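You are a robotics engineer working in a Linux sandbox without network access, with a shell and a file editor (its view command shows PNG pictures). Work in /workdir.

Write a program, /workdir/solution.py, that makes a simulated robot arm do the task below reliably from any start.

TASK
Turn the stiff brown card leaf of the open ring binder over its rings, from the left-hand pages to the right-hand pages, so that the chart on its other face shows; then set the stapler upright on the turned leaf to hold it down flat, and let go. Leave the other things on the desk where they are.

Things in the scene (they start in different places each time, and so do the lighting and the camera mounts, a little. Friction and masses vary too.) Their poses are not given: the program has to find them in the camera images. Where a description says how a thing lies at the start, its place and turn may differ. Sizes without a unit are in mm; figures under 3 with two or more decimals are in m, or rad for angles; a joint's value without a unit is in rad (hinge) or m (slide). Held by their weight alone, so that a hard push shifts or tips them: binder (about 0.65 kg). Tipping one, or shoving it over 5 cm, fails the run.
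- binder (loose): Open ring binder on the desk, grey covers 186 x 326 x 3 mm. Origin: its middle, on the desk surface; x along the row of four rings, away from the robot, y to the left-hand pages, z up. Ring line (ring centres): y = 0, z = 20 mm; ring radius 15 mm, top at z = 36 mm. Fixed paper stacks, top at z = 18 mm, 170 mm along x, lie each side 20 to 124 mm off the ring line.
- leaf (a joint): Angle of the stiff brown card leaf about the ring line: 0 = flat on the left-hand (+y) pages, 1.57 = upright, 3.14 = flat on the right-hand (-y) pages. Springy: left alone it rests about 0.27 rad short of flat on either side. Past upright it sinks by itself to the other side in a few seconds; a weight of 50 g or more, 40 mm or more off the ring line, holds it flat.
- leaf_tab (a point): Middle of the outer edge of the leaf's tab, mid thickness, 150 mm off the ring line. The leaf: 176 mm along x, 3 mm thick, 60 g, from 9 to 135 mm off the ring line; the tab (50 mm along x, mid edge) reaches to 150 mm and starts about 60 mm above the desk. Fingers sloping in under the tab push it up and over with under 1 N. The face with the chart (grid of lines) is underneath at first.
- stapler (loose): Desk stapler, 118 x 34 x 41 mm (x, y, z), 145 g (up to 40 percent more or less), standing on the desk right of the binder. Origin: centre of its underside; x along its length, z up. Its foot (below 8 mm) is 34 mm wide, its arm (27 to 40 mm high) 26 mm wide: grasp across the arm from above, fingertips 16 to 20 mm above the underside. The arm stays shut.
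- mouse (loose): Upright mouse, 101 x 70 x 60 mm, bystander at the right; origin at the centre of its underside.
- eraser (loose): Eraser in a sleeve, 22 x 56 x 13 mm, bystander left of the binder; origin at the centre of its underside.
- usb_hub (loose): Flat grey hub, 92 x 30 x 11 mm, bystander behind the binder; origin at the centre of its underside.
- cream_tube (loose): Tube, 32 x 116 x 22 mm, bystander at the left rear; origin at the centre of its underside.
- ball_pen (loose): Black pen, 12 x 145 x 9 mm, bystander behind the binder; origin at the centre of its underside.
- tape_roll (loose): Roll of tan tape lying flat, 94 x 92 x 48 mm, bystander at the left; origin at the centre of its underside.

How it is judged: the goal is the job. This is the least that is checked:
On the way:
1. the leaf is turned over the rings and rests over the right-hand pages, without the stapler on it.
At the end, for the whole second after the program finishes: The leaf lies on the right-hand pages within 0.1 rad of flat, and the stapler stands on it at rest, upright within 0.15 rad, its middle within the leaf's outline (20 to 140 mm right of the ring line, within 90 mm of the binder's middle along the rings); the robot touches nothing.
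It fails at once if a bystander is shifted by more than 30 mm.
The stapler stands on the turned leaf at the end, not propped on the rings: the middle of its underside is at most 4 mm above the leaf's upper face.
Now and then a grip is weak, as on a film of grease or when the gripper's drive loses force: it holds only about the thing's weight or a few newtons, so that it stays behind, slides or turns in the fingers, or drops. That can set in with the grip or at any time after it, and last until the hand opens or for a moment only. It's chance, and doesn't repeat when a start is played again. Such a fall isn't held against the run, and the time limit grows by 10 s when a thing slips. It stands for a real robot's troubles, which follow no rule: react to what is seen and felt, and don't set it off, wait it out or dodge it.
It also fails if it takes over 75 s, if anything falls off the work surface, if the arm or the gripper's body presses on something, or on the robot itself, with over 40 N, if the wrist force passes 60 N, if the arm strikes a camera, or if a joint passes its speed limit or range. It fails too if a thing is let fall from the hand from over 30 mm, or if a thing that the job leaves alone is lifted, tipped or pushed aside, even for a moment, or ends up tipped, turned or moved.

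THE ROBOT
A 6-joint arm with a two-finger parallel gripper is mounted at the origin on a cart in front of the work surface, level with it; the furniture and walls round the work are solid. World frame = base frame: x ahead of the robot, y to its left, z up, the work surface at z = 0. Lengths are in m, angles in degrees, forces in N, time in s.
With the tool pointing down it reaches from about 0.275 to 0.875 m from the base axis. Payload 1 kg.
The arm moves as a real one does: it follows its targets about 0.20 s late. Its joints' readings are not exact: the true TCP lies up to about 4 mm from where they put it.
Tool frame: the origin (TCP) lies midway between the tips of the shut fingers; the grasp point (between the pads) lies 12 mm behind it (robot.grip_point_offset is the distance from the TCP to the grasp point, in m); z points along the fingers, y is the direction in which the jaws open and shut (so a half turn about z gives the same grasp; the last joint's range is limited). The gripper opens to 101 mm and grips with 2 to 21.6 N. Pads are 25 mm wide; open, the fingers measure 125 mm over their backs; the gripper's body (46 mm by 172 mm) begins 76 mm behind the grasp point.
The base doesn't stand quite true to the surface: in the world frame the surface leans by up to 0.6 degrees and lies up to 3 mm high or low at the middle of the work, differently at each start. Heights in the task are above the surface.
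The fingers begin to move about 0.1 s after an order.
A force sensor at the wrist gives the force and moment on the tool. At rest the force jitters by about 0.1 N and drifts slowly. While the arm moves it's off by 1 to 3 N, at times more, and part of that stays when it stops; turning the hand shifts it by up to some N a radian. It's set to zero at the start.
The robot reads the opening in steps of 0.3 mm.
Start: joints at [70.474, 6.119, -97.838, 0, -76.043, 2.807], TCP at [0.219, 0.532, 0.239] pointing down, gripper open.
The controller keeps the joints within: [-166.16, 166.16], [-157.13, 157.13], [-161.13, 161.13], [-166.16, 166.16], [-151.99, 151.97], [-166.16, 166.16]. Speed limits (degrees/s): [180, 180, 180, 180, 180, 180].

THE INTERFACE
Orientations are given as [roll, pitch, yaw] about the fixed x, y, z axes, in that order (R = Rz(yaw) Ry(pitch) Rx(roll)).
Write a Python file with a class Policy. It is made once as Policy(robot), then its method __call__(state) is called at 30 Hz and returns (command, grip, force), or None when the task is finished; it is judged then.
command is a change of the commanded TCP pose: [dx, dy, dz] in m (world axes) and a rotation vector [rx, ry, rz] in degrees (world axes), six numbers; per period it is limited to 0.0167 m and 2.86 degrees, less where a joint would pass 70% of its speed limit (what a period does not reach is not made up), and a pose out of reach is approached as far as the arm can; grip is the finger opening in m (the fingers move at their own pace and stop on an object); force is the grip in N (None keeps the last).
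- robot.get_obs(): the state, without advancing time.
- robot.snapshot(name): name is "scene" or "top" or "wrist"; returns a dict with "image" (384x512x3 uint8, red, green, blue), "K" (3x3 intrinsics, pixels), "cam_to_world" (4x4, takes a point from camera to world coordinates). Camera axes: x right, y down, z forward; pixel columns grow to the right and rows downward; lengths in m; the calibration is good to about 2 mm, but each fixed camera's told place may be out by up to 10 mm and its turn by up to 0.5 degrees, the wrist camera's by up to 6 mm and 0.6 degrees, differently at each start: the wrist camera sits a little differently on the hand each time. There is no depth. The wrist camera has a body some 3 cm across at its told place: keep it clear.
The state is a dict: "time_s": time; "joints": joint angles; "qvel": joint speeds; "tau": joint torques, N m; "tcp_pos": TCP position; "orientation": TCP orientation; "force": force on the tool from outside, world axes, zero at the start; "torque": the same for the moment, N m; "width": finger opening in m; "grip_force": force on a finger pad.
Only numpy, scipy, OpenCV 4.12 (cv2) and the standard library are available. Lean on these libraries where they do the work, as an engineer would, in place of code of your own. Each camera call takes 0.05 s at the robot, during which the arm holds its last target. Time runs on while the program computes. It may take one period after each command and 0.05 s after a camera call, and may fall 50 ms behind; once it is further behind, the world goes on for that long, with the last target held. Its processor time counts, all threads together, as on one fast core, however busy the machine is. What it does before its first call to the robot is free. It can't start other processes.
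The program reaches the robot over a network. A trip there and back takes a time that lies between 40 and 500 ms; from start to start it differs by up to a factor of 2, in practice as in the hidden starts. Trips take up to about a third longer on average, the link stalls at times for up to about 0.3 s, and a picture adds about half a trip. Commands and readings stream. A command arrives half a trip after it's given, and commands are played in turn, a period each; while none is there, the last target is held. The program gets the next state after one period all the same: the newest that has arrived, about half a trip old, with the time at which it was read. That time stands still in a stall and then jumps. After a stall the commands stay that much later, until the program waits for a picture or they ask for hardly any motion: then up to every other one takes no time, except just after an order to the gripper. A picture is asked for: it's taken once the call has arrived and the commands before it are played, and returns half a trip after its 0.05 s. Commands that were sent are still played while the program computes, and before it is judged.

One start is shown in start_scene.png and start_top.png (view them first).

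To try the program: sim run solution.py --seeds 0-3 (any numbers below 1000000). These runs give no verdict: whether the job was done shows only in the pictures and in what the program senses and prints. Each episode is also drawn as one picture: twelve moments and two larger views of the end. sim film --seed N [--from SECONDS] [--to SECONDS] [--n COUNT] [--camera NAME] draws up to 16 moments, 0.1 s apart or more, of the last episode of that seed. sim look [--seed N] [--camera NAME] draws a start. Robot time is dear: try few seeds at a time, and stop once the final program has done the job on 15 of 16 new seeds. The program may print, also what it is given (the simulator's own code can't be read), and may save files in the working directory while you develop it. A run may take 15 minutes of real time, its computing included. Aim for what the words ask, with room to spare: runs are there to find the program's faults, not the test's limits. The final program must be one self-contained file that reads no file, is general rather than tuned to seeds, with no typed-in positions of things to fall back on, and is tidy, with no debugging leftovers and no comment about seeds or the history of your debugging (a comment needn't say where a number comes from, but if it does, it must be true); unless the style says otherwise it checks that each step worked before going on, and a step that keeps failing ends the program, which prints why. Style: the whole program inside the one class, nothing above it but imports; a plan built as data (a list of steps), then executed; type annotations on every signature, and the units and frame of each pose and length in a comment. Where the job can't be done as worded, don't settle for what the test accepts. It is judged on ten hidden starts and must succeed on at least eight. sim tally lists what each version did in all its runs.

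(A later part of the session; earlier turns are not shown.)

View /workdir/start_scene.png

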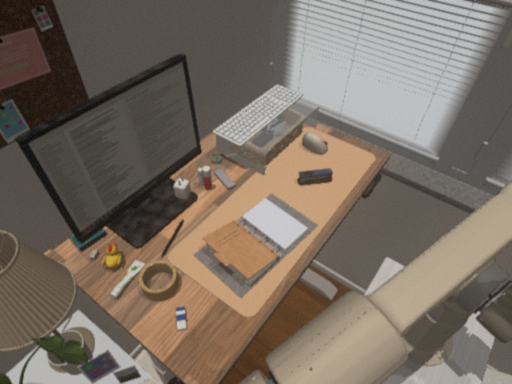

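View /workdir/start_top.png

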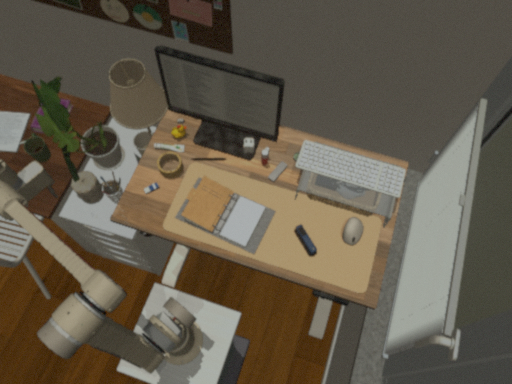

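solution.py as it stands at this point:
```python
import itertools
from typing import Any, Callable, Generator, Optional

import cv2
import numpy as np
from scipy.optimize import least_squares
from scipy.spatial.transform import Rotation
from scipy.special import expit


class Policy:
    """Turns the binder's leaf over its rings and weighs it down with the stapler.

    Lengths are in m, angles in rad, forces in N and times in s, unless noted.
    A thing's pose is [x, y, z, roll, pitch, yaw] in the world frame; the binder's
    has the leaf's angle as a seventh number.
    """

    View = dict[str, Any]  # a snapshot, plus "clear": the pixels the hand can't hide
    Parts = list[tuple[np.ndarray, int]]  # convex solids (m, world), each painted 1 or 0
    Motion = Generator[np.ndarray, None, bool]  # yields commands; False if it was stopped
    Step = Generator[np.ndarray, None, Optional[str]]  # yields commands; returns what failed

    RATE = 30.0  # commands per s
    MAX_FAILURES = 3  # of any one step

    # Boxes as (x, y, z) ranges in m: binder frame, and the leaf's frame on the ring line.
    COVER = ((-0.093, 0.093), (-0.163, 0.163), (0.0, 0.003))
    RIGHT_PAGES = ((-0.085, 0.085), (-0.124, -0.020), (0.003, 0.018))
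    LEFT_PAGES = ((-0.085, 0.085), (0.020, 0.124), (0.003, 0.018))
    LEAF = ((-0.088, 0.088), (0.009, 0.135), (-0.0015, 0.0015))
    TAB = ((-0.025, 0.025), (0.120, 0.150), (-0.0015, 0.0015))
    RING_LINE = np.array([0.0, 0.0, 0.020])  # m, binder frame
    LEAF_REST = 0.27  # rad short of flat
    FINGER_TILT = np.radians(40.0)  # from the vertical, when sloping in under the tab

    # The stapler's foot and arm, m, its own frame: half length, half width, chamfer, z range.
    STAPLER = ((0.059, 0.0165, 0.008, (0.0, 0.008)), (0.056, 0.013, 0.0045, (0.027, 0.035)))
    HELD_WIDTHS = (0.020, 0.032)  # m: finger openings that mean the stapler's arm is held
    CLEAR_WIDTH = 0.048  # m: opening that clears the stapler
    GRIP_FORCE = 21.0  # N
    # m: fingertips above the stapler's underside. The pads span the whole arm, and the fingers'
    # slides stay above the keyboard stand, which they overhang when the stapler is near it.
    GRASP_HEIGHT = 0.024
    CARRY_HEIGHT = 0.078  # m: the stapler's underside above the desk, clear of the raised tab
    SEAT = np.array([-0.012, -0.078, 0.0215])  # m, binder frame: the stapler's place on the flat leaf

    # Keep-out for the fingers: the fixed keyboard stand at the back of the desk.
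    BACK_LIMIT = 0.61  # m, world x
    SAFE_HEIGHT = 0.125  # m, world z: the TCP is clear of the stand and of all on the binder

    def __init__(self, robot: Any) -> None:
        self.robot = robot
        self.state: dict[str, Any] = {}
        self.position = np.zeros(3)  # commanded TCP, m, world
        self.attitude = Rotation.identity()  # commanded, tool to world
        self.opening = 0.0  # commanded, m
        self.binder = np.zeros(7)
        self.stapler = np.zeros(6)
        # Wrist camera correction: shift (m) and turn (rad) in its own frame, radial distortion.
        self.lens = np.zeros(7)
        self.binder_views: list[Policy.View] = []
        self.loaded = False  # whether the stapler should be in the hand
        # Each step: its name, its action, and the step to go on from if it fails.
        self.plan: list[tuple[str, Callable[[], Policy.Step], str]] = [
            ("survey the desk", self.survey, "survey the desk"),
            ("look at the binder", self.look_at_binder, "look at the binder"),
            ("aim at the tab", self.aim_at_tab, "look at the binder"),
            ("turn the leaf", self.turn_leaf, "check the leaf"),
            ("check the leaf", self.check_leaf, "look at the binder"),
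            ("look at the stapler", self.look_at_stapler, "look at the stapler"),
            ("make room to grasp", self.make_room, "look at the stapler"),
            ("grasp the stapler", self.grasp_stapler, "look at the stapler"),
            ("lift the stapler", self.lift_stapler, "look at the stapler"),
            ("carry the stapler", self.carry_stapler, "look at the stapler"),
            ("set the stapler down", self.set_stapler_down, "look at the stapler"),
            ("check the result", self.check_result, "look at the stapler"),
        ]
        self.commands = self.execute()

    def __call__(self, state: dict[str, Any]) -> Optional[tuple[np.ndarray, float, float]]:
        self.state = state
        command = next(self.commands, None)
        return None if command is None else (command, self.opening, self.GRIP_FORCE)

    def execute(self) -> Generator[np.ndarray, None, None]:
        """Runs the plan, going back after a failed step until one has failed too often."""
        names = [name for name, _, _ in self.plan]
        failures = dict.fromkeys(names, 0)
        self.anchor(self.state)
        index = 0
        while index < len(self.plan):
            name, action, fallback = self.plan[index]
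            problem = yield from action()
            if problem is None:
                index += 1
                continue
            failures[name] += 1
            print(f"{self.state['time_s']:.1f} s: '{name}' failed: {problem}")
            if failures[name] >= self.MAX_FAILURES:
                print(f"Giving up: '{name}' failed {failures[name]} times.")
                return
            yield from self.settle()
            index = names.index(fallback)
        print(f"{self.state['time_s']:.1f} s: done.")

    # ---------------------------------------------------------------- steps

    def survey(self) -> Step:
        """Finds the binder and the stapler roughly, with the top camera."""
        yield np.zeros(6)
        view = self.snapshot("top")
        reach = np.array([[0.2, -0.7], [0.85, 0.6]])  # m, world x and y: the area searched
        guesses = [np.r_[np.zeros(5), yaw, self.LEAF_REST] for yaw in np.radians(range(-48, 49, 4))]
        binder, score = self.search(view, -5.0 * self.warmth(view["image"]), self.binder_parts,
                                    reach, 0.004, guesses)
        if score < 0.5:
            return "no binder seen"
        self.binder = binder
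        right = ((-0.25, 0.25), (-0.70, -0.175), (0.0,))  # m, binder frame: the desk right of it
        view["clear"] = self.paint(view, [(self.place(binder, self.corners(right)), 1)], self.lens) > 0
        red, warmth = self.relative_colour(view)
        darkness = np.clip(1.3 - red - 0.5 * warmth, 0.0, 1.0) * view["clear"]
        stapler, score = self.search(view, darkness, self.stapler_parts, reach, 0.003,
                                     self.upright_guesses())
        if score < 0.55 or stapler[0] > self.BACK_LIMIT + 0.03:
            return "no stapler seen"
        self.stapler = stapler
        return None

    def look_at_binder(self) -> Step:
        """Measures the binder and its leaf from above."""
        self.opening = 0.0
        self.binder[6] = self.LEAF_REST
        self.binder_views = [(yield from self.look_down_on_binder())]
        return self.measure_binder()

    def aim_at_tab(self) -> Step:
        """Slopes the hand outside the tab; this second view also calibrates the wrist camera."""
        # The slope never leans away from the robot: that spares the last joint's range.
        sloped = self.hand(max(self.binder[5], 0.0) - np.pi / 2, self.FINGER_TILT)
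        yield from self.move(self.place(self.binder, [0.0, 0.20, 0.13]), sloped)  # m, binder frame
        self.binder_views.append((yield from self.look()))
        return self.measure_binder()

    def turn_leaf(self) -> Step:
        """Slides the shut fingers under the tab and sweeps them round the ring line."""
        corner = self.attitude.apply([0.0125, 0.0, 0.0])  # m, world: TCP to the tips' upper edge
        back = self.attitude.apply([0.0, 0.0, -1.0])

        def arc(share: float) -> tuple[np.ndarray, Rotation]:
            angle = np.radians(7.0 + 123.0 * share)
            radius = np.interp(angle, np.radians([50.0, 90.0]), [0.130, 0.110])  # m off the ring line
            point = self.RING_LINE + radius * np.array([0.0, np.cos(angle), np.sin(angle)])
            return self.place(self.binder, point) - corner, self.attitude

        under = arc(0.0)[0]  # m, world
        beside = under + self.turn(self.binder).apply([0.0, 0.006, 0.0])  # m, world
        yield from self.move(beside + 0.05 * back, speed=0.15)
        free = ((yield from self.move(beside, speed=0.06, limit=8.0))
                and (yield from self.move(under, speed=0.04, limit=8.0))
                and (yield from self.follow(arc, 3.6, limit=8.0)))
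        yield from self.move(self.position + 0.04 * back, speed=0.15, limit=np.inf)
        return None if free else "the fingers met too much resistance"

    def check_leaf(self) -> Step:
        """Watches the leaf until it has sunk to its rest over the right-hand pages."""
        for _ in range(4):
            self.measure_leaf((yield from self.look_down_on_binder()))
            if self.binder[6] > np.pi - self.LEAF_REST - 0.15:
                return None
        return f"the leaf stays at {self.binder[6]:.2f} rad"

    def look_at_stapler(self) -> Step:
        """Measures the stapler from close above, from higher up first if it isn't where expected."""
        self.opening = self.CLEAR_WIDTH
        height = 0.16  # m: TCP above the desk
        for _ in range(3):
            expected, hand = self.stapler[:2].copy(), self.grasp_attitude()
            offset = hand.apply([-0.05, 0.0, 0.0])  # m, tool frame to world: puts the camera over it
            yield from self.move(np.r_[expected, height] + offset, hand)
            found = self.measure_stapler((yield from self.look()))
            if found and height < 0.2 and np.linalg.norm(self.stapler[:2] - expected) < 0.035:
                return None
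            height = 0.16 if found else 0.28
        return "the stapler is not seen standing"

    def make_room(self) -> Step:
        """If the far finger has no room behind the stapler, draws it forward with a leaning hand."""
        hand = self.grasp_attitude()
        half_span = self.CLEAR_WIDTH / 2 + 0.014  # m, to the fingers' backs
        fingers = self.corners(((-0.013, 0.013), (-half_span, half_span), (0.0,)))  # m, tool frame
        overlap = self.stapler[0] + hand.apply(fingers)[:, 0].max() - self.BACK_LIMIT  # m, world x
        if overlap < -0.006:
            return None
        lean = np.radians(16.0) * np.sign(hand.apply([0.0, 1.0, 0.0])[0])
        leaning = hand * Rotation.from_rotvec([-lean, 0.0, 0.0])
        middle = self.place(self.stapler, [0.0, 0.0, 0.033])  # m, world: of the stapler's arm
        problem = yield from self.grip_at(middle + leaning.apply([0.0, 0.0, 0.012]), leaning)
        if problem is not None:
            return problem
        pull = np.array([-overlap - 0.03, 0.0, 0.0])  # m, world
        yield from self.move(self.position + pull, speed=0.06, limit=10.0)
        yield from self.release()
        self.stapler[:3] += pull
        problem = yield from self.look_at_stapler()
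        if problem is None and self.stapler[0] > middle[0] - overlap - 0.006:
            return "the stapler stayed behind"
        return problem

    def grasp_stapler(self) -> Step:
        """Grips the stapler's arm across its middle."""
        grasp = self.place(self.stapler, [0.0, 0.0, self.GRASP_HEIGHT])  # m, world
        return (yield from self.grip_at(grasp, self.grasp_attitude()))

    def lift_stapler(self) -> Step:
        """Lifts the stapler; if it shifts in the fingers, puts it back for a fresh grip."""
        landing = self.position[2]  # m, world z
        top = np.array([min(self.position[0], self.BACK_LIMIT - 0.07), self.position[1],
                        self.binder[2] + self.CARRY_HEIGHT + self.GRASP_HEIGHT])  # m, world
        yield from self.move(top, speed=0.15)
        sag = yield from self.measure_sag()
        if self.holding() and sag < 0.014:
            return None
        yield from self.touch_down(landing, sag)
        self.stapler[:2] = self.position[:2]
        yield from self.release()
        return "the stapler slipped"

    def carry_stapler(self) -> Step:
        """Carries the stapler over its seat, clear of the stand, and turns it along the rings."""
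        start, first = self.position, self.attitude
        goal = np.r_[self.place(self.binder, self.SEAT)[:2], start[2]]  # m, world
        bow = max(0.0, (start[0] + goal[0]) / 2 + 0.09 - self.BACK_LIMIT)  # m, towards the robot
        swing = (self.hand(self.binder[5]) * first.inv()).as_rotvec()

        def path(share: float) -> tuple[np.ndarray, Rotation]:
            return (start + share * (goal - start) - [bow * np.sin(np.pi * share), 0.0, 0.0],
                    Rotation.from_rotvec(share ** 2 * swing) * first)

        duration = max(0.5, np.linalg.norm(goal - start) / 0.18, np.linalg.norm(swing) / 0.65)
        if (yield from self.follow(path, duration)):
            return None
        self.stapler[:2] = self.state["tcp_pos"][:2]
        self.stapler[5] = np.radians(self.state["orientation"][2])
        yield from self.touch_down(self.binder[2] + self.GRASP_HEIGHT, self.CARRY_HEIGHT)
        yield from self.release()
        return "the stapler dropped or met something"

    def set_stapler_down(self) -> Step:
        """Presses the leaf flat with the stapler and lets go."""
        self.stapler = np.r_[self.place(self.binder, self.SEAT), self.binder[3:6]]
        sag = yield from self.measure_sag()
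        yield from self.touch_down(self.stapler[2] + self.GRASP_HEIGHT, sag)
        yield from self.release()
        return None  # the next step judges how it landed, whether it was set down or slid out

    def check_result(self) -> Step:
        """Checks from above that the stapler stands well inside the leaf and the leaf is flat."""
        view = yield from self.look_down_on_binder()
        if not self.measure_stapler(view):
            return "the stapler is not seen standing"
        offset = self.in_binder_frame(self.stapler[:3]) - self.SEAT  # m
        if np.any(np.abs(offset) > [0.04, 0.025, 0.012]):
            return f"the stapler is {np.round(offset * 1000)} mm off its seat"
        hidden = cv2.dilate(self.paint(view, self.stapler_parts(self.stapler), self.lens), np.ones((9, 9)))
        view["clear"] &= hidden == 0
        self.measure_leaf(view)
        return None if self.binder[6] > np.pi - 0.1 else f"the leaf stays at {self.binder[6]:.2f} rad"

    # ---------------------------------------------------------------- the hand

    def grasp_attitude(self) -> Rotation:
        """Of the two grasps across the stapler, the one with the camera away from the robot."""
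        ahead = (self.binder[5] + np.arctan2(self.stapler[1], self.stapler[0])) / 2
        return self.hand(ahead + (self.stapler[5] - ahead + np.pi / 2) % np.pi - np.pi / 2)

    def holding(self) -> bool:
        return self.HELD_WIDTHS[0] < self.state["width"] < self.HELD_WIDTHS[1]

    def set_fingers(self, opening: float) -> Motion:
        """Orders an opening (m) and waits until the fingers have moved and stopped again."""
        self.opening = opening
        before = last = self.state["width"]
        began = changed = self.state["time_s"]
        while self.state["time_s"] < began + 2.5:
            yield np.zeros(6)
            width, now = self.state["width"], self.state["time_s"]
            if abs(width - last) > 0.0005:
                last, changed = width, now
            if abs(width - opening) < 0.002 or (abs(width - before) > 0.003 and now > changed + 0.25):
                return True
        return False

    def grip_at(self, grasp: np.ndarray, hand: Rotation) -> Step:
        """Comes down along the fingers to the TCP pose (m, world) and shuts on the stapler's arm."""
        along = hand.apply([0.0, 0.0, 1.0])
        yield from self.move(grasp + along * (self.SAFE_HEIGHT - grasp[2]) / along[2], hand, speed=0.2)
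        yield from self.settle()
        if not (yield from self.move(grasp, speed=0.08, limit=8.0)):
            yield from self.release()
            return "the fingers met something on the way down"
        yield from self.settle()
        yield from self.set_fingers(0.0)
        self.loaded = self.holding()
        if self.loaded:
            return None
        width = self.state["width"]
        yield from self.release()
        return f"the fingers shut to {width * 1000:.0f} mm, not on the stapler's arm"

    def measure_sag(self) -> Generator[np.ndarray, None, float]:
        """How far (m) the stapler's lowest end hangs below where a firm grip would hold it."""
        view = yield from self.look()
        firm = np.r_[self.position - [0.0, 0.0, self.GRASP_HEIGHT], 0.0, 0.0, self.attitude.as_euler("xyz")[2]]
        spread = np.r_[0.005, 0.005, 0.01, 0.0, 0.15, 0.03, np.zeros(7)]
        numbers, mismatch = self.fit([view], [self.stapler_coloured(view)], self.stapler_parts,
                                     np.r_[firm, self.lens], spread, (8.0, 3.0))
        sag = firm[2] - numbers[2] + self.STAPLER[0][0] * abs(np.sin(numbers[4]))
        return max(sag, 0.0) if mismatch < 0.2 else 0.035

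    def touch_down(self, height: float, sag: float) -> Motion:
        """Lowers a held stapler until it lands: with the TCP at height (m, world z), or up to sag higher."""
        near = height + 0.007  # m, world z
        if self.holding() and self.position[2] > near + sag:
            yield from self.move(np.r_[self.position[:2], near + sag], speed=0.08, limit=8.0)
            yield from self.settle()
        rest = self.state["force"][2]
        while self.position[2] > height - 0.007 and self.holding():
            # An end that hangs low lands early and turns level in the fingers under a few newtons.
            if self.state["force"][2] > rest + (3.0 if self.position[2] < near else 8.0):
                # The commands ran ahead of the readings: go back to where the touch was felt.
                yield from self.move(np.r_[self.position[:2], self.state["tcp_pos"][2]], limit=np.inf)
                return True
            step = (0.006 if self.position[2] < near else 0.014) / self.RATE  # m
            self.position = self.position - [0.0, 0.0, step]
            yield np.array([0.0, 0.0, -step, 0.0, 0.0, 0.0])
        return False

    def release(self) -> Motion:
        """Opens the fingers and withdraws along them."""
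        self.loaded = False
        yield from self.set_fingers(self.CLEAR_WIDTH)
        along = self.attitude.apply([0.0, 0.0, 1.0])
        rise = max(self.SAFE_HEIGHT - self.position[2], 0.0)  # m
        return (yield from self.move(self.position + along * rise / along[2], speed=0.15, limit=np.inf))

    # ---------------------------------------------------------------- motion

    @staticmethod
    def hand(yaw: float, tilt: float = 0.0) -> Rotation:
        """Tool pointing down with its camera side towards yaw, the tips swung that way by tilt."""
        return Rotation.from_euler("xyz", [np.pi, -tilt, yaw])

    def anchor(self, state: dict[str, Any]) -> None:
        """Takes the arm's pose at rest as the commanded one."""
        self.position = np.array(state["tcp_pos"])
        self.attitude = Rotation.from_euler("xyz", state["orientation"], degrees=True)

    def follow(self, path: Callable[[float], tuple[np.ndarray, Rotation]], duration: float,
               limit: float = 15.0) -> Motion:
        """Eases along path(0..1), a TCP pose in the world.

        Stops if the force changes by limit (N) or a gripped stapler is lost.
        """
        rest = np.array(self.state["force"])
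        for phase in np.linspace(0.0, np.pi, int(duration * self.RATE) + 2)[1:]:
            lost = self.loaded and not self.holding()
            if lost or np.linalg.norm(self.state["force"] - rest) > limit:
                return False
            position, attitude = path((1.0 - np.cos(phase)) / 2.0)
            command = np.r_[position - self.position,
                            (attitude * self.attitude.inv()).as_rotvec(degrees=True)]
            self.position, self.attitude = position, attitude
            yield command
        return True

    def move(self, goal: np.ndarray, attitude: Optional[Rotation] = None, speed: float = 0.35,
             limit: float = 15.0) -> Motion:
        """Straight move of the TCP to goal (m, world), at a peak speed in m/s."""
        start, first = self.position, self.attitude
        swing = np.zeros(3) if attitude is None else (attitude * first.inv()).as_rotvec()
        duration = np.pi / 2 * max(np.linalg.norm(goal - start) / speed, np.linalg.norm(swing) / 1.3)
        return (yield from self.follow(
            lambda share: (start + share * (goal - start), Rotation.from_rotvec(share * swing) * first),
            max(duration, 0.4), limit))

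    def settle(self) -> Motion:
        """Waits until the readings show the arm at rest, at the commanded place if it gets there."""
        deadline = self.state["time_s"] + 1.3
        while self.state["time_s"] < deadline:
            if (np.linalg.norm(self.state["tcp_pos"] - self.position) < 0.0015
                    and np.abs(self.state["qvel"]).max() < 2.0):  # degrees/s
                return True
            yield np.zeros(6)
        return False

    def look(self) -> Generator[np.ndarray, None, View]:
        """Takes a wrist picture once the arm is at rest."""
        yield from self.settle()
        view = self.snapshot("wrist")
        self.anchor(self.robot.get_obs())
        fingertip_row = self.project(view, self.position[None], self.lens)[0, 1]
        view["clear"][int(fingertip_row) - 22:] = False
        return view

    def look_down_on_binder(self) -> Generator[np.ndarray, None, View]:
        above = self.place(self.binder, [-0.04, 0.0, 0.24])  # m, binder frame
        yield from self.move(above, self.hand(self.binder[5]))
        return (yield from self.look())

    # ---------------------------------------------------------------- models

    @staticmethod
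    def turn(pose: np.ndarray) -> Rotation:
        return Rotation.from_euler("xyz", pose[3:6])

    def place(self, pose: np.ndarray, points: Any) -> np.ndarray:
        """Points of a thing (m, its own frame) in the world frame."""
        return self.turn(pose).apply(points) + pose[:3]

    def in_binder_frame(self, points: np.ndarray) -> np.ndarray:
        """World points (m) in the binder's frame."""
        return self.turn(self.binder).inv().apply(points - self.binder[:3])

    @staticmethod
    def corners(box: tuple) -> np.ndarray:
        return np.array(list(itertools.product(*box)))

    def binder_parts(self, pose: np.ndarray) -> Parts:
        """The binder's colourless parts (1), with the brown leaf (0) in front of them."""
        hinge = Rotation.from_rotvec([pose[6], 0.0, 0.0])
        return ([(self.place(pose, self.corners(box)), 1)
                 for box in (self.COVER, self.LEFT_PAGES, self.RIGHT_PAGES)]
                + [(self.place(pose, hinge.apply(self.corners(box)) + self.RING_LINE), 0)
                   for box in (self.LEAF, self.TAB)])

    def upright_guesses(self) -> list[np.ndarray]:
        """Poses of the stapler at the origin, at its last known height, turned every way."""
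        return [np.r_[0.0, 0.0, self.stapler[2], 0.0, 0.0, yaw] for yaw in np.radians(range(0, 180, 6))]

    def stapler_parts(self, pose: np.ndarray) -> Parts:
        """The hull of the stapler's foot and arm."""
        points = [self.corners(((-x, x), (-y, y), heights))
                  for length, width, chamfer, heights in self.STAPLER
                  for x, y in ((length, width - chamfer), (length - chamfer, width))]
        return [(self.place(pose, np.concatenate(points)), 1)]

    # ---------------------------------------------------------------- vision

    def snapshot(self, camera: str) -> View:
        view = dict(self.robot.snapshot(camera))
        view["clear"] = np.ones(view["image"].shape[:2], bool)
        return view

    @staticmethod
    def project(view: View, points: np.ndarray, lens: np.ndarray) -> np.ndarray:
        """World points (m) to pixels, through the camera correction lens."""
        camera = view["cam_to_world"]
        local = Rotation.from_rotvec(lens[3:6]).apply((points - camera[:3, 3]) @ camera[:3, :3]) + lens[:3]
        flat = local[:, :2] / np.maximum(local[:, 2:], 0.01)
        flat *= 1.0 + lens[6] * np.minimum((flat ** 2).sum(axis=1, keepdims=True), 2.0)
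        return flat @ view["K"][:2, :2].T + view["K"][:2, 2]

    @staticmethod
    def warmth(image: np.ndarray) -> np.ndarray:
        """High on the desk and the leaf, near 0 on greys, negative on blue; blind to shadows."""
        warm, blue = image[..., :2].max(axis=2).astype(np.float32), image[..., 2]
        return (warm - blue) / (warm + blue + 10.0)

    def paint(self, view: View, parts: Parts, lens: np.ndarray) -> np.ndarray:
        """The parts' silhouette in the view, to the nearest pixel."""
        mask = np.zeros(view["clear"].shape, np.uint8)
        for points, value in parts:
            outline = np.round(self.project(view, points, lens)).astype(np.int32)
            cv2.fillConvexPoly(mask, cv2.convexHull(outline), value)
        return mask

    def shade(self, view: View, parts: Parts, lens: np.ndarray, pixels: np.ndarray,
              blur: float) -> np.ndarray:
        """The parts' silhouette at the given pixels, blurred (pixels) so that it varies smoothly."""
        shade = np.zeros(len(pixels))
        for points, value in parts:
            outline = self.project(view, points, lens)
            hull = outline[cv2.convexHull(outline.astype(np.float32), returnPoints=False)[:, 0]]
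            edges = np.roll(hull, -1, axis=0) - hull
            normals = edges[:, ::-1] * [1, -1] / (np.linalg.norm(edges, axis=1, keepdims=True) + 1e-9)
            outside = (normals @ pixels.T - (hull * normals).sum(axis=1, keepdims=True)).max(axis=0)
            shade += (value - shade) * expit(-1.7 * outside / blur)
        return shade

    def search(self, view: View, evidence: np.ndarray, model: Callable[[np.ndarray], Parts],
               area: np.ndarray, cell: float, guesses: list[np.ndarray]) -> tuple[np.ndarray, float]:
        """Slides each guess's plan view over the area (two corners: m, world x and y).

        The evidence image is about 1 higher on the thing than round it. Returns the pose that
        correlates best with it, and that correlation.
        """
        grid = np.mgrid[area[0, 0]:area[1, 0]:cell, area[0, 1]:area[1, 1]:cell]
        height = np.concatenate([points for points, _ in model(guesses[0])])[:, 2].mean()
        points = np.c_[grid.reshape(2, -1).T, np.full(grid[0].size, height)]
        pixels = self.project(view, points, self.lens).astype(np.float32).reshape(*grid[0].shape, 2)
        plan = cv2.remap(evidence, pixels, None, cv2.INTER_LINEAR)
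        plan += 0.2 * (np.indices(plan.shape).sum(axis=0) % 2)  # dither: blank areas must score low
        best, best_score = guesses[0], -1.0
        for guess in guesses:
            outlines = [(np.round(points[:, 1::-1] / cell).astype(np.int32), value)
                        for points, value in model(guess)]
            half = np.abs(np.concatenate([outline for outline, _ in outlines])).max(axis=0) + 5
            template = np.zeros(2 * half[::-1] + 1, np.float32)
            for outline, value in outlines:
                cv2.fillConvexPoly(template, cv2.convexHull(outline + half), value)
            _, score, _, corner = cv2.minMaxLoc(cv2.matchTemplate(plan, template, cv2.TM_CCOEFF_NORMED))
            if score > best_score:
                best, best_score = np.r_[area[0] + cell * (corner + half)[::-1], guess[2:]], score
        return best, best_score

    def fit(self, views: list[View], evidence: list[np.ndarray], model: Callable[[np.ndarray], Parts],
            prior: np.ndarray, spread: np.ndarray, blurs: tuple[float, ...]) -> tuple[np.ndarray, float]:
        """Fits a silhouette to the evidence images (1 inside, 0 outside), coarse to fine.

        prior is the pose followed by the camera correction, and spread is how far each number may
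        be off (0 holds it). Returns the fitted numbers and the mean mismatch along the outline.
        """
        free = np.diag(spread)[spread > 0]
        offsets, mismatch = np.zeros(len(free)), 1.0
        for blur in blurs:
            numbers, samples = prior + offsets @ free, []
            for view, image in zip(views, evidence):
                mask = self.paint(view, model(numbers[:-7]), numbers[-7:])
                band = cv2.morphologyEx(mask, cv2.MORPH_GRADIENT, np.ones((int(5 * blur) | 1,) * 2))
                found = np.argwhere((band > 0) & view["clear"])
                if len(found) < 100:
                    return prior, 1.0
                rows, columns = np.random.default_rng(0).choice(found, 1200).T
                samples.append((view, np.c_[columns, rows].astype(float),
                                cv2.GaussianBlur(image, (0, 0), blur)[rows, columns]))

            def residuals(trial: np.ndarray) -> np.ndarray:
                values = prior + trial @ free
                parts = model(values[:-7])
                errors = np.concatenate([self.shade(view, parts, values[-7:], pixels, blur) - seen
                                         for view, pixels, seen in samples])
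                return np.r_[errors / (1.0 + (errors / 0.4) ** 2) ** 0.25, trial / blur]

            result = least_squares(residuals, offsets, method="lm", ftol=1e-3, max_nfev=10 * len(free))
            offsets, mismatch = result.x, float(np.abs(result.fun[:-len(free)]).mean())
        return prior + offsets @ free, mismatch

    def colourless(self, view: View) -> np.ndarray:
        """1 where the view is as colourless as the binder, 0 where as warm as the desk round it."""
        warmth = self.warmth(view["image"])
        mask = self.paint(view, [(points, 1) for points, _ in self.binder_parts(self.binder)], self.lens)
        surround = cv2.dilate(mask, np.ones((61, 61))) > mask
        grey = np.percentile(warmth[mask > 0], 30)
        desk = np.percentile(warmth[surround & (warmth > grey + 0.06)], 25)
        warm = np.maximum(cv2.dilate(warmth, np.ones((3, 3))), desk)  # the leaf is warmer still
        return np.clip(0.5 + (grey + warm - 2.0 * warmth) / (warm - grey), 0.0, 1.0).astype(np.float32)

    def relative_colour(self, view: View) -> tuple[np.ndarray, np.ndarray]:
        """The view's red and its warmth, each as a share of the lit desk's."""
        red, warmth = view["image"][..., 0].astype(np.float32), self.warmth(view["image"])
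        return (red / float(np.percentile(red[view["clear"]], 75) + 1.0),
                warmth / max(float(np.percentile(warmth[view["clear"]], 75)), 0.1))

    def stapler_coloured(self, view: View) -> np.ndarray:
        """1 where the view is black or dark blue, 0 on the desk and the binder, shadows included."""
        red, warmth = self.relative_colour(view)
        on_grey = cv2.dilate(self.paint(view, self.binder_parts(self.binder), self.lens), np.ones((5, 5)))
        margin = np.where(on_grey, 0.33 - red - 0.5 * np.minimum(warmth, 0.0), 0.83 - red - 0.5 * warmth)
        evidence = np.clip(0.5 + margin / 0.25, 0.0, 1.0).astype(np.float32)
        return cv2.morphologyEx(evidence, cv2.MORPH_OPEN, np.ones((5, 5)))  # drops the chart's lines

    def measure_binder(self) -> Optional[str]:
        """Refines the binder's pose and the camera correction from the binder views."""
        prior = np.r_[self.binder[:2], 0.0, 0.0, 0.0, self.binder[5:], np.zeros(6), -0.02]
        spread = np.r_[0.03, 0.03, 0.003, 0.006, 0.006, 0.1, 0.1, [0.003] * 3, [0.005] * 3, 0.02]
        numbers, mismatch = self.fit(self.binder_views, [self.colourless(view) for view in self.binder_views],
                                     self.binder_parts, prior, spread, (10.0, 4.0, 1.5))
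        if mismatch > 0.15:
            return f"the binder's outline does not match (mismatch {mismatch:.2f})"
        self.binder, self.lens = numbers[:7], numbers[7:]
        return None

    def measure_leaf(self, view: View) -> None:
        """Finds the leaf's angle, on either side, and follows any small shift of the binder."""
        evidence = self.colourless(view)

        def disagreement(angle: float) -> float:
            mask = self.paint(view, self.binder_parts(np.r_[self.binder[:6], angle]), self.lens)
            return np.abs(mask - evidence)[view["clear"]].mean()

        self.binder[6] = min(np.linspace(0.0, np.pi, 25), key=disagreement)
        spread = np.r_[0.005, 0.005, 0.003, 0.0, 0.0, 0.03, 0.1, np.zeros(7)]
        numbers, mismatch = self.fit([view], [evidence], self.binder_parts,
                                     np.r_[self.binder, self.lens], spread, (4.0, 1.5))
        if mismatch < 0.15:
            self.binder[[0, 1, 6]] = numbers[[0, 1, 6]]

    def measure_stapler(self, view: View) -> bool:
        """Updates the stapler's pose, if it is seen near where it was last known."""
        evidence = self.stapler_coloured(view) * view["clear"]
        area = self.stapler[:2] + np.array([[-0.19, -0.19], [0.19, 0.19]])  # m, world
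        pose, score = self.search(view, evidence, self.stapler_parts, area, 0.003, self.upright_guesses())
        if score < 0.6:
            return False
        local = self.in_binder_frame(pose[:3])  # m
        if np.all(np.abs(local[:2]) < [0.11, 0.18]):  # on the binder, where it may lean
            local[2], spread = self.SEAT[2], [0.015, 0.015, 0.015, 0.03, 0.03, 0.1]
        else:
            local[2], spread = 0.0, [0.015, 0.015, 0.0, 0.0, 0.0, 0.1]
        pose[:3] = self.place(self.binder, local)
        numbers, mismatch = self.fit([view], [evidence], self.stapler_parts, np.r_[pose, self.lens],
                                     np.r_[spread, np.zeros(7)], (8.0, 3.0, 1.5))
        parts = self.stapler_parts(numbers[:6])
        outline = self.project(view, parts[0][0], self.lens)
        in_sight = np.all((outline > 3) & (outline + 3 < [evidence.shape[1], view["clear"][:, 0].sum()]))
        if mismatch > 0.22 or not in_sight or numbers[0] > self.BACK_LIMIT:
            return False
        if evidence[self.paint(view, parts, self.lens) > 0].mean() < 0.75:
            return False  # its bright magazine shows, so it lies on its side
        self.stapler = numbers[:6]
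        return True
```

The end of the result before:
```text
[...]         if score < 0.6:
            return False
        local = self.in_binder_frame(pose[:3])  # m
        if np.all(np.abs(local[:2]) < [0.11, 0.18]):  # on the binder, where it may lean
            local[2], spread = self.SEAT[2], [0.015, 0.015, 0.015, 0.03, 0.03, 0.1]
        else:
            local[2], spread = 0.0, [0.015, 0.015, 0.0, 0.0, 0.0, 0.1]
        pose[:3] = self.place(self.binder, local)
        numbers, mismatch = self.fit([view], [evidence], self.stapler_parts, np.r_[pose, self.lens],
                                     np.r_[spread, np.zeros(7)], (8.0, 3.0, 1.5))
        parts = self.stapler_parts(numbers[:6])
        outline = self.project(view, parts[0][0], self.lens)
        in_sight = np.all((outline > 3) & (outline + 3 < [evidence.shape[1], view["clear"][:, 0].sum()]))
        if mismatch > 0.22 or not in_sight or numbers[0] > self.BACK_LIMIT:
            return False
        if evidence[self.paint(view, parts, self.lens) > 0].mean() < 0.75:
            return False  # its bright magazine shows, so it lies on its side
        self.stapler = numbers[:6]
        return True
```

```bash
cd /workdir; sed -i 's/> 0\].mean() < 0.75:/> 0].mean() < 0.8:/; s/"""Runs the plan, going back after a failed step until one has failed too often."""/"""Runs the plan, taking the fallback of a failed step until one has failed too often."""/; s/# a snapshot, plus "clear": the pixels the hand can.t hide/# a snapshot, plus "clear": a mask of the pixels to use/' solution.py; sim run solution.py --seeds 1000-1007
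```

```text
seed 1000: ran (34.78 s, 0.57 s of it while the program computed)
  peaks (forces smoothed over 0.04 s; joint_speed as a share of its limit): {'wrist_N': 10.19, 'joint_speed': 0.66}
  printed:
    33.1 s: done.
seed 1001: ran (37.43 s, 0.57 s of it while the program computed)
  peaks (forces smoothed over 0.04 s; joint_speed as a share of its limit): {'wrist_N': 8.55, 'joint_speed': 0.68}
  printed:
    35.7 s: done.
seed 1002: ran (34.8 s, 0.53 s of it while the program computed)
  peaks (forces smoothed over 0.04 s; joint_speed as a share of its limit): {'wrist_N': 8.85, 'joint_speed': 0.62}
  printed:
    33.1 s: done.
seed 1003: ran (35.97 s, 0.47 s of it while the program computed)
  peaks (forces smoothed over 0.04 s; joint_speed as a share of its limit): {'wrist_N': 10.75, 'joint_speed': 0.68}
  printed:
    34.2 s: done.
seed 1004: ran (35.68 s, 0.62 s of it while the program computed)
  peaks (forces smoothed over 0.04 s; joint_speed as a share of its limit): {'wrist_N': 7.19, 'joint_speed': 0.63}
  printed:
    34.0 s: done.
seed 1005: ran (35.87 s, 0.56 s of it while the program computed)
  peaks (forces smoothed over 0.04 s; joint_speed as a share of its limit): {'wrist_N': 9.02, 'joint_speed': 0.66}
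  printed:
    34.1 s: done.
seed 1006: ran (34.73 s, 0.55 s of it while the program computed)
  peaks (forces smoothed over 0.04 s; joint_speed as a share of its limit): {'wrist_N': 8.06, 'joint_speed': 0.64}
  printed:
    33.0 s: done.
seed 1007: ran (36.44 s, 0.68 s of it while the program computed)
  peaks (forces smoothed over 0.04 s; joint_speed as a share of its limit): {'wrist_N': 9.17, 'joint_speed': 0.62}
  printed:
    34.7 s: done.
seed 1000 drawn, picture: /workdir/pics/film_31_1000.png
seed 1001 drawn, picture: /workdir/pics/film_31_1001.png
seed 1002 drawn, picture: /workdir/pics/film_31_1002.png
seed 1003 drawn, picture: /workdir/pics/film_31_1003.png
seed 1004 drawn, picture: /workdir/pics/film_31_1004.png
seed 1005 drawn, picture: /workdir/pics/film_31_1005.png
seed 1006 drawn, picture: /workdir/pics/film_31_1006.png
seed 1007 drawn, picture: /workdir/pics/film_31_1007.png
8 run
```

```bash
cd /workdir; cat > dev/ends.py <<'E'
import cv2,sys,glob,numpy as np
ims=[]
for s in range(int(sys.argv[1]),int(sys.argv[2])+1):
    f=sorted(glob.glob(f'/workdir/pics/film_*_{s}.png'))[-1]; im=cv2.imread(f)
    t=np.hstack([cv2.resize(im[675:1000,:600],(480,260)),cv2.resize(im[0:225,0:300][40:210,40:240],(200,260)),cv2.resize(im[450:675,900:1200][40:210,40:240],(200,260))]); cv2.putText(t,str(s),(5,250),0,.7,(0,255,255),2); ims.append(t)
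cv2.imwrite('/workdir/pics/a.png',np.vstack([np.hstack(ims[i:i+2]) for i in range(0,len(ims),2)]))
E
python3 dev/ends.py 1000 1007
```

View /workdir/pics/a.png

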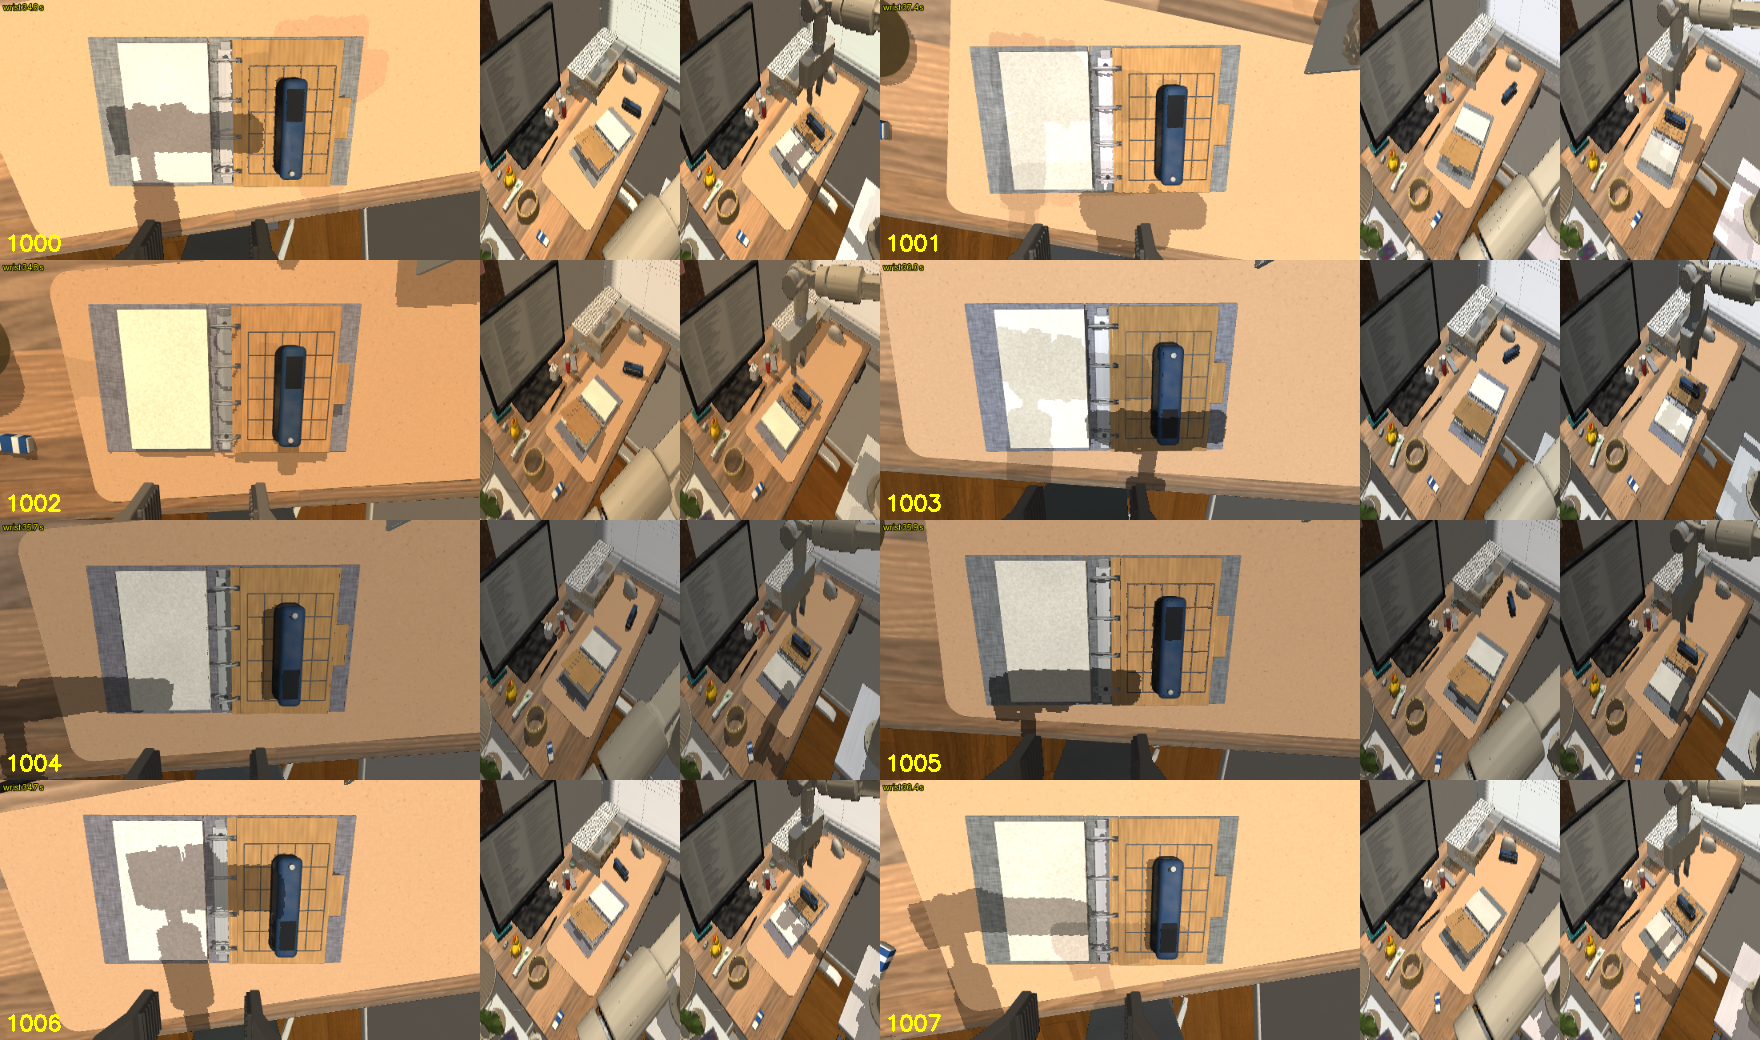

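```bash
cd /workdir; sim run solution.py --seeds 1008-1015 | grep -v drawn; python3 dev/ends.py 1008 1015
```

View /workdir/pics/a.png

```text
seed 1008: ran (36.5 s, 0.57 s of it while the program computed)
  peaks (forces smoothed over 0.04 s; joint_speed as a share of its limit): {'wrist_N': 6.51, 'joint_speed': 0.67}
  printed:
    34.7 s: done.
seed 1009: ran (33.22 s, 0.64 s of it while the program computed)
  peaks (forces smoothed over 0.04 s; joint_speed as a share of its limit): {'wrist_N': 8.17, 'joint_speed': 0.64}
  printed:
    31.6 s: done.
seed 1010: ran (35.5 s, 0.56 s of it while the program computed)
  peaks (forces smoothed over 0.04 s; joint_speed as a share of its limit): {'wrist_N': 2.4, 'joint_speed': 0.68}
  printed:
    33.8 s: done.
seed 1011: ran (34.73 s, 0.6 s of it while the program computed)
  peaks (forces smoothed over 0.04 s; joint_speed as a share of its limit): {'wrist_N': 7.94, 'joint_speed': 0.61}
  printed:
    33.1 s: done.
seed 1012: ran (34.53 s, 0.54 s of it while the program computed)
  peaks (forces smoothed over 0.04 s; joint_speed as a share of its limit): {'wrist_N': 9.53, 'joint_speed': 0.69}
  printed:
    32.8 s: done.
seed 1013: ran (35.46 s, 0.57 s of it while the program computed)
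  peaks (forces smoothed over 0.04 s; joint_speed as a share of its limit): {'wrist_N': 7.57, 'joint_speed': 0.62}
  printed:
    33.7 s: done.
seed 1014: ran (35.79 s, 0.6 s of it while the program computed)
  peaks (forces smoothed over 0.04 s; joint_speed as a share of its limit): {'wrist_N': 9.09, 'joint_speed': 0.64}
  printed:
    34.0 s: done.
seed 1015: ran (34.8 s, 0.43 s of it while the program computed)
  peaks (forces smoothed over 0.04 s; joint_speed as a share of its limit): {'wrist_N': 9.29, 'joint_speed': 0.59}
  printed:
    33.1 s: done.
8 run
```

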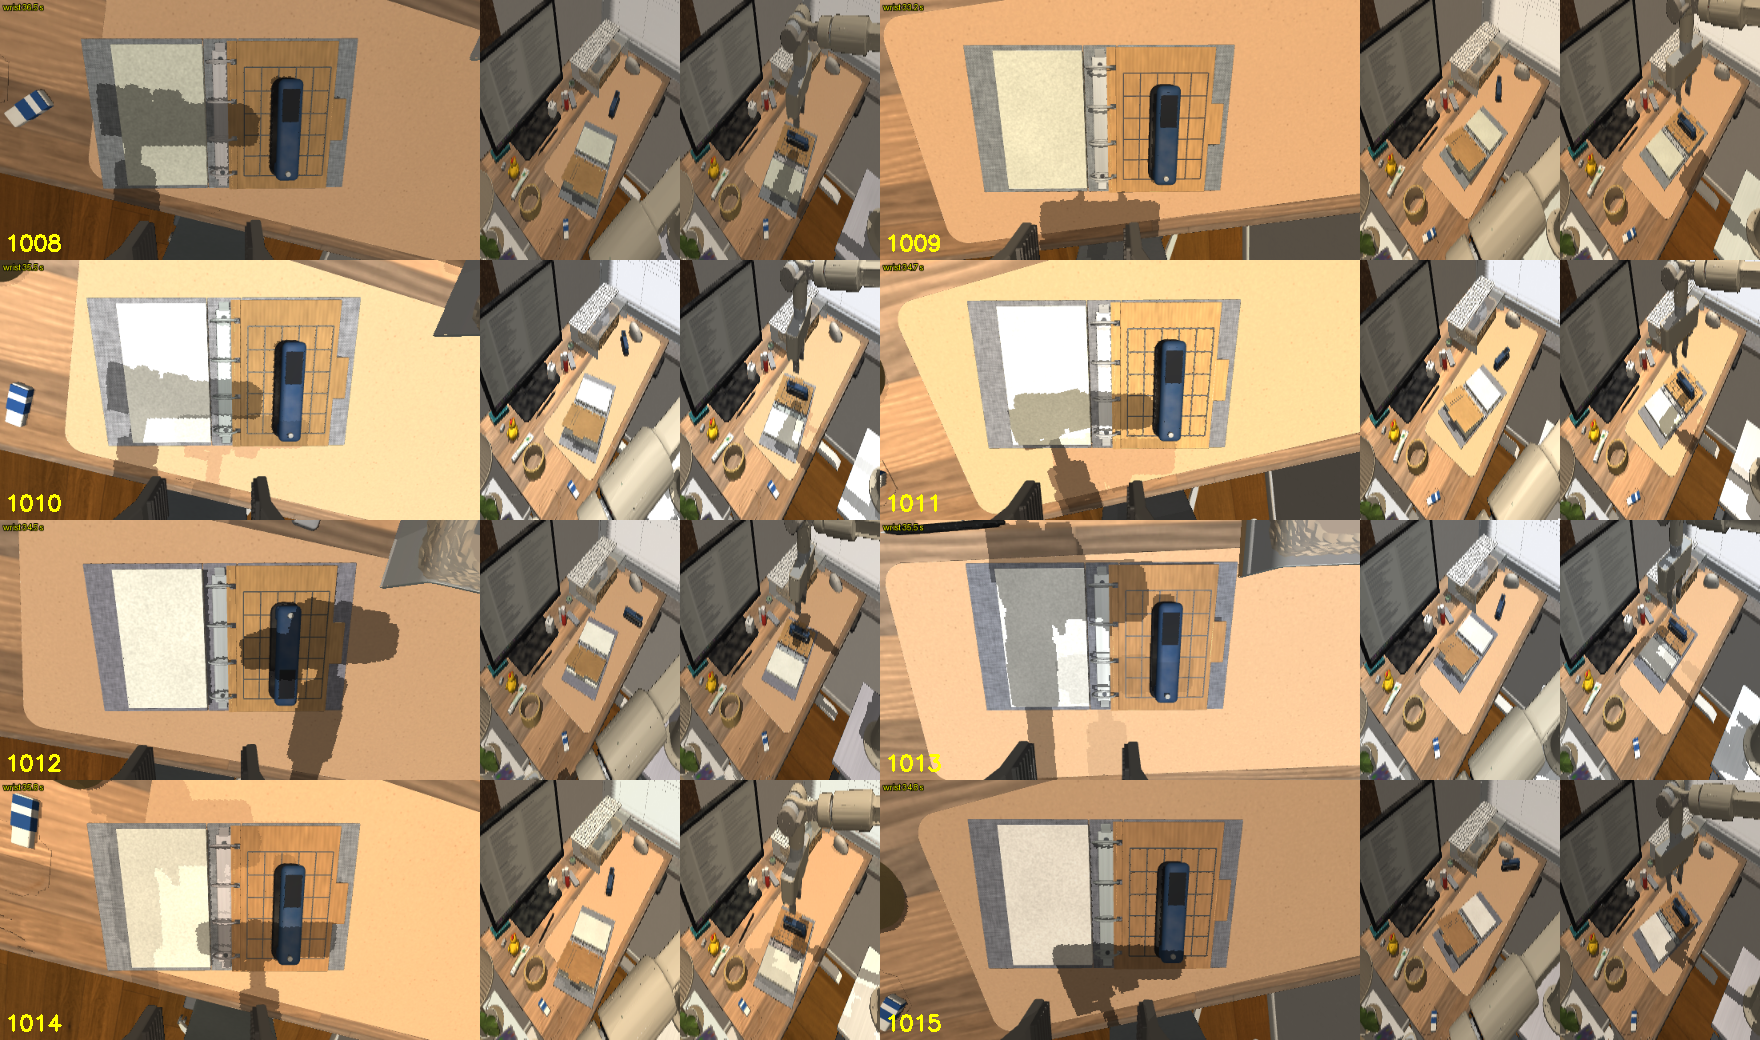

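```bash
cd /workdir; sim film --seed 1010 --from 23 --to 32.5 --n 16 --camera wrist; sim tally; grep -n "dbg\|seed\|open(\|pickle" solution.py; awk 'length>112' solution.py | wc -l
```

```text
picture: /workdir/pics/part_4_1010.png
version 1, dev/p0.py: 1 runs, on seeds 0; peak wrist force 0 N, highest fall 0 mm, largest shift of a thing to be left alone 0 mm
version 2, dev/p1.py: 2 runs, on seeds 0-1; peak wrist force 1 N, highest fall 0 mm, largest shift of a thing to be left alone 0 mm
version 3, dev/run.py: 1 runs, on seeds 15; peak wrist force 1 N, highest fall 0 mm, largest shift of a thing to be left alone 0 mm
version 4, dev/run.py: 1 runs, on seeds 24; peak wrist force 29 N, highest fall 0 mm, largest shift of a thing to be left alone 0 mm
version 5, dev/run.py: 2 runs, on seeds 17,20; peak wrist force 43 N, highest fall 0 mm, largest shift of a thing to be left alone 0 mm
version 6, dev/run.py: 2 runs, on seeds 1,17; peak wrist force 8 N, highest fall 0 mm, largest shift of a thing to be left alone 0 mm
version 7, dev/run.py: 4 runs, on seeds 13,20,24-25; peak wrist force 38 N, highest fall 0 mm, largest shift of a thing to be left alone 0 mm
version 8, dev/run.py: 4 runs, on seeds 13,25,41-42; peak wrist force 12 N, highest fall 0 mm, largest shift of a thing to be left alone 0 mm
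version 9, dev/run.py: 3 runs, on seeds 20,25,41; peak wrist force 10 N, highest fall 25 mm, largest shift of a thing to be left alone 0 mm
version 10, dev/run.py: 3 runs, on seeds 20,25,41; peak wrist force 8 N, highest fall 45 mm, largest shift of a thing to be left alone 0 mm
version 11, solution.py as it stands: 16 runs, on seeds 1000-1015; peak wrist force 11 N, highest fall 0 mm, largest shift of a thing to be left alone 0 mm
0
```

View /workdir/pics/part_4_1010.png

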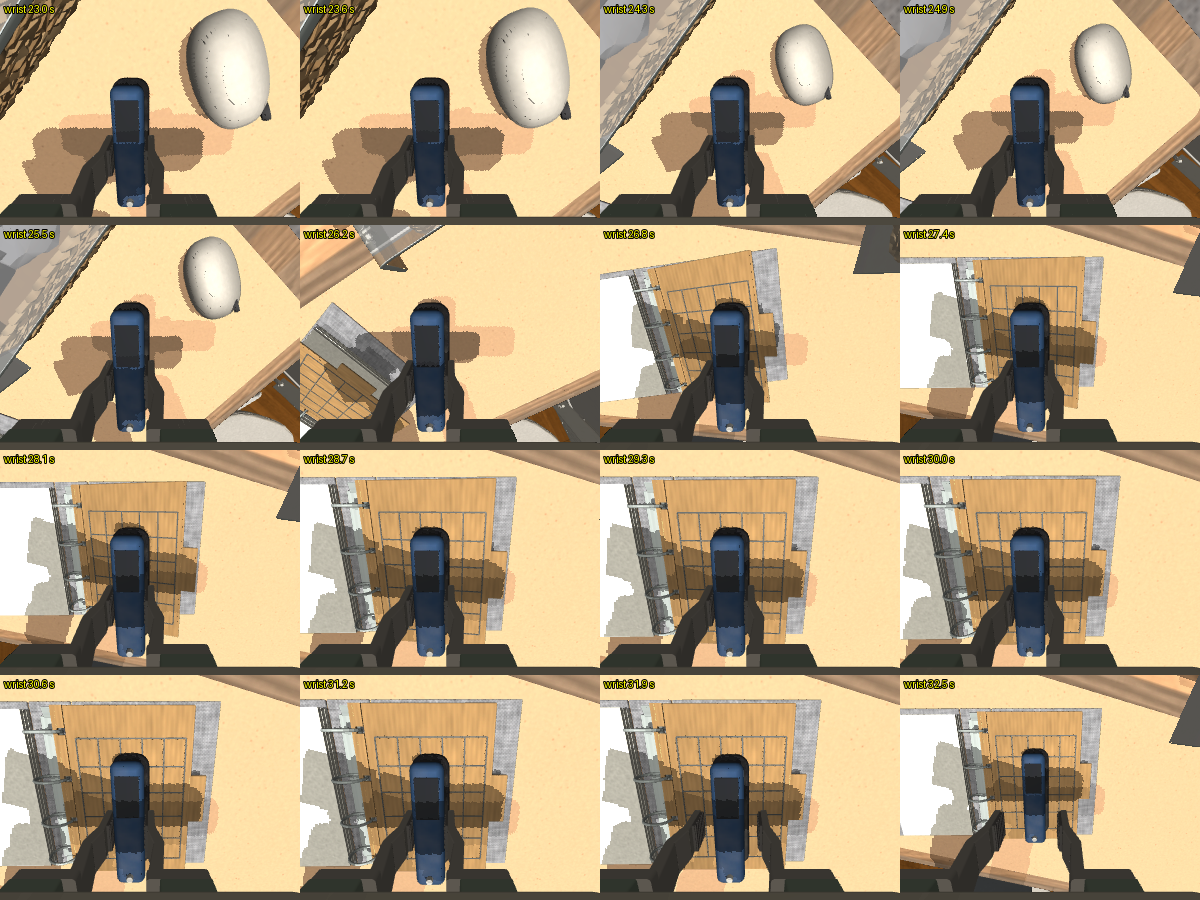

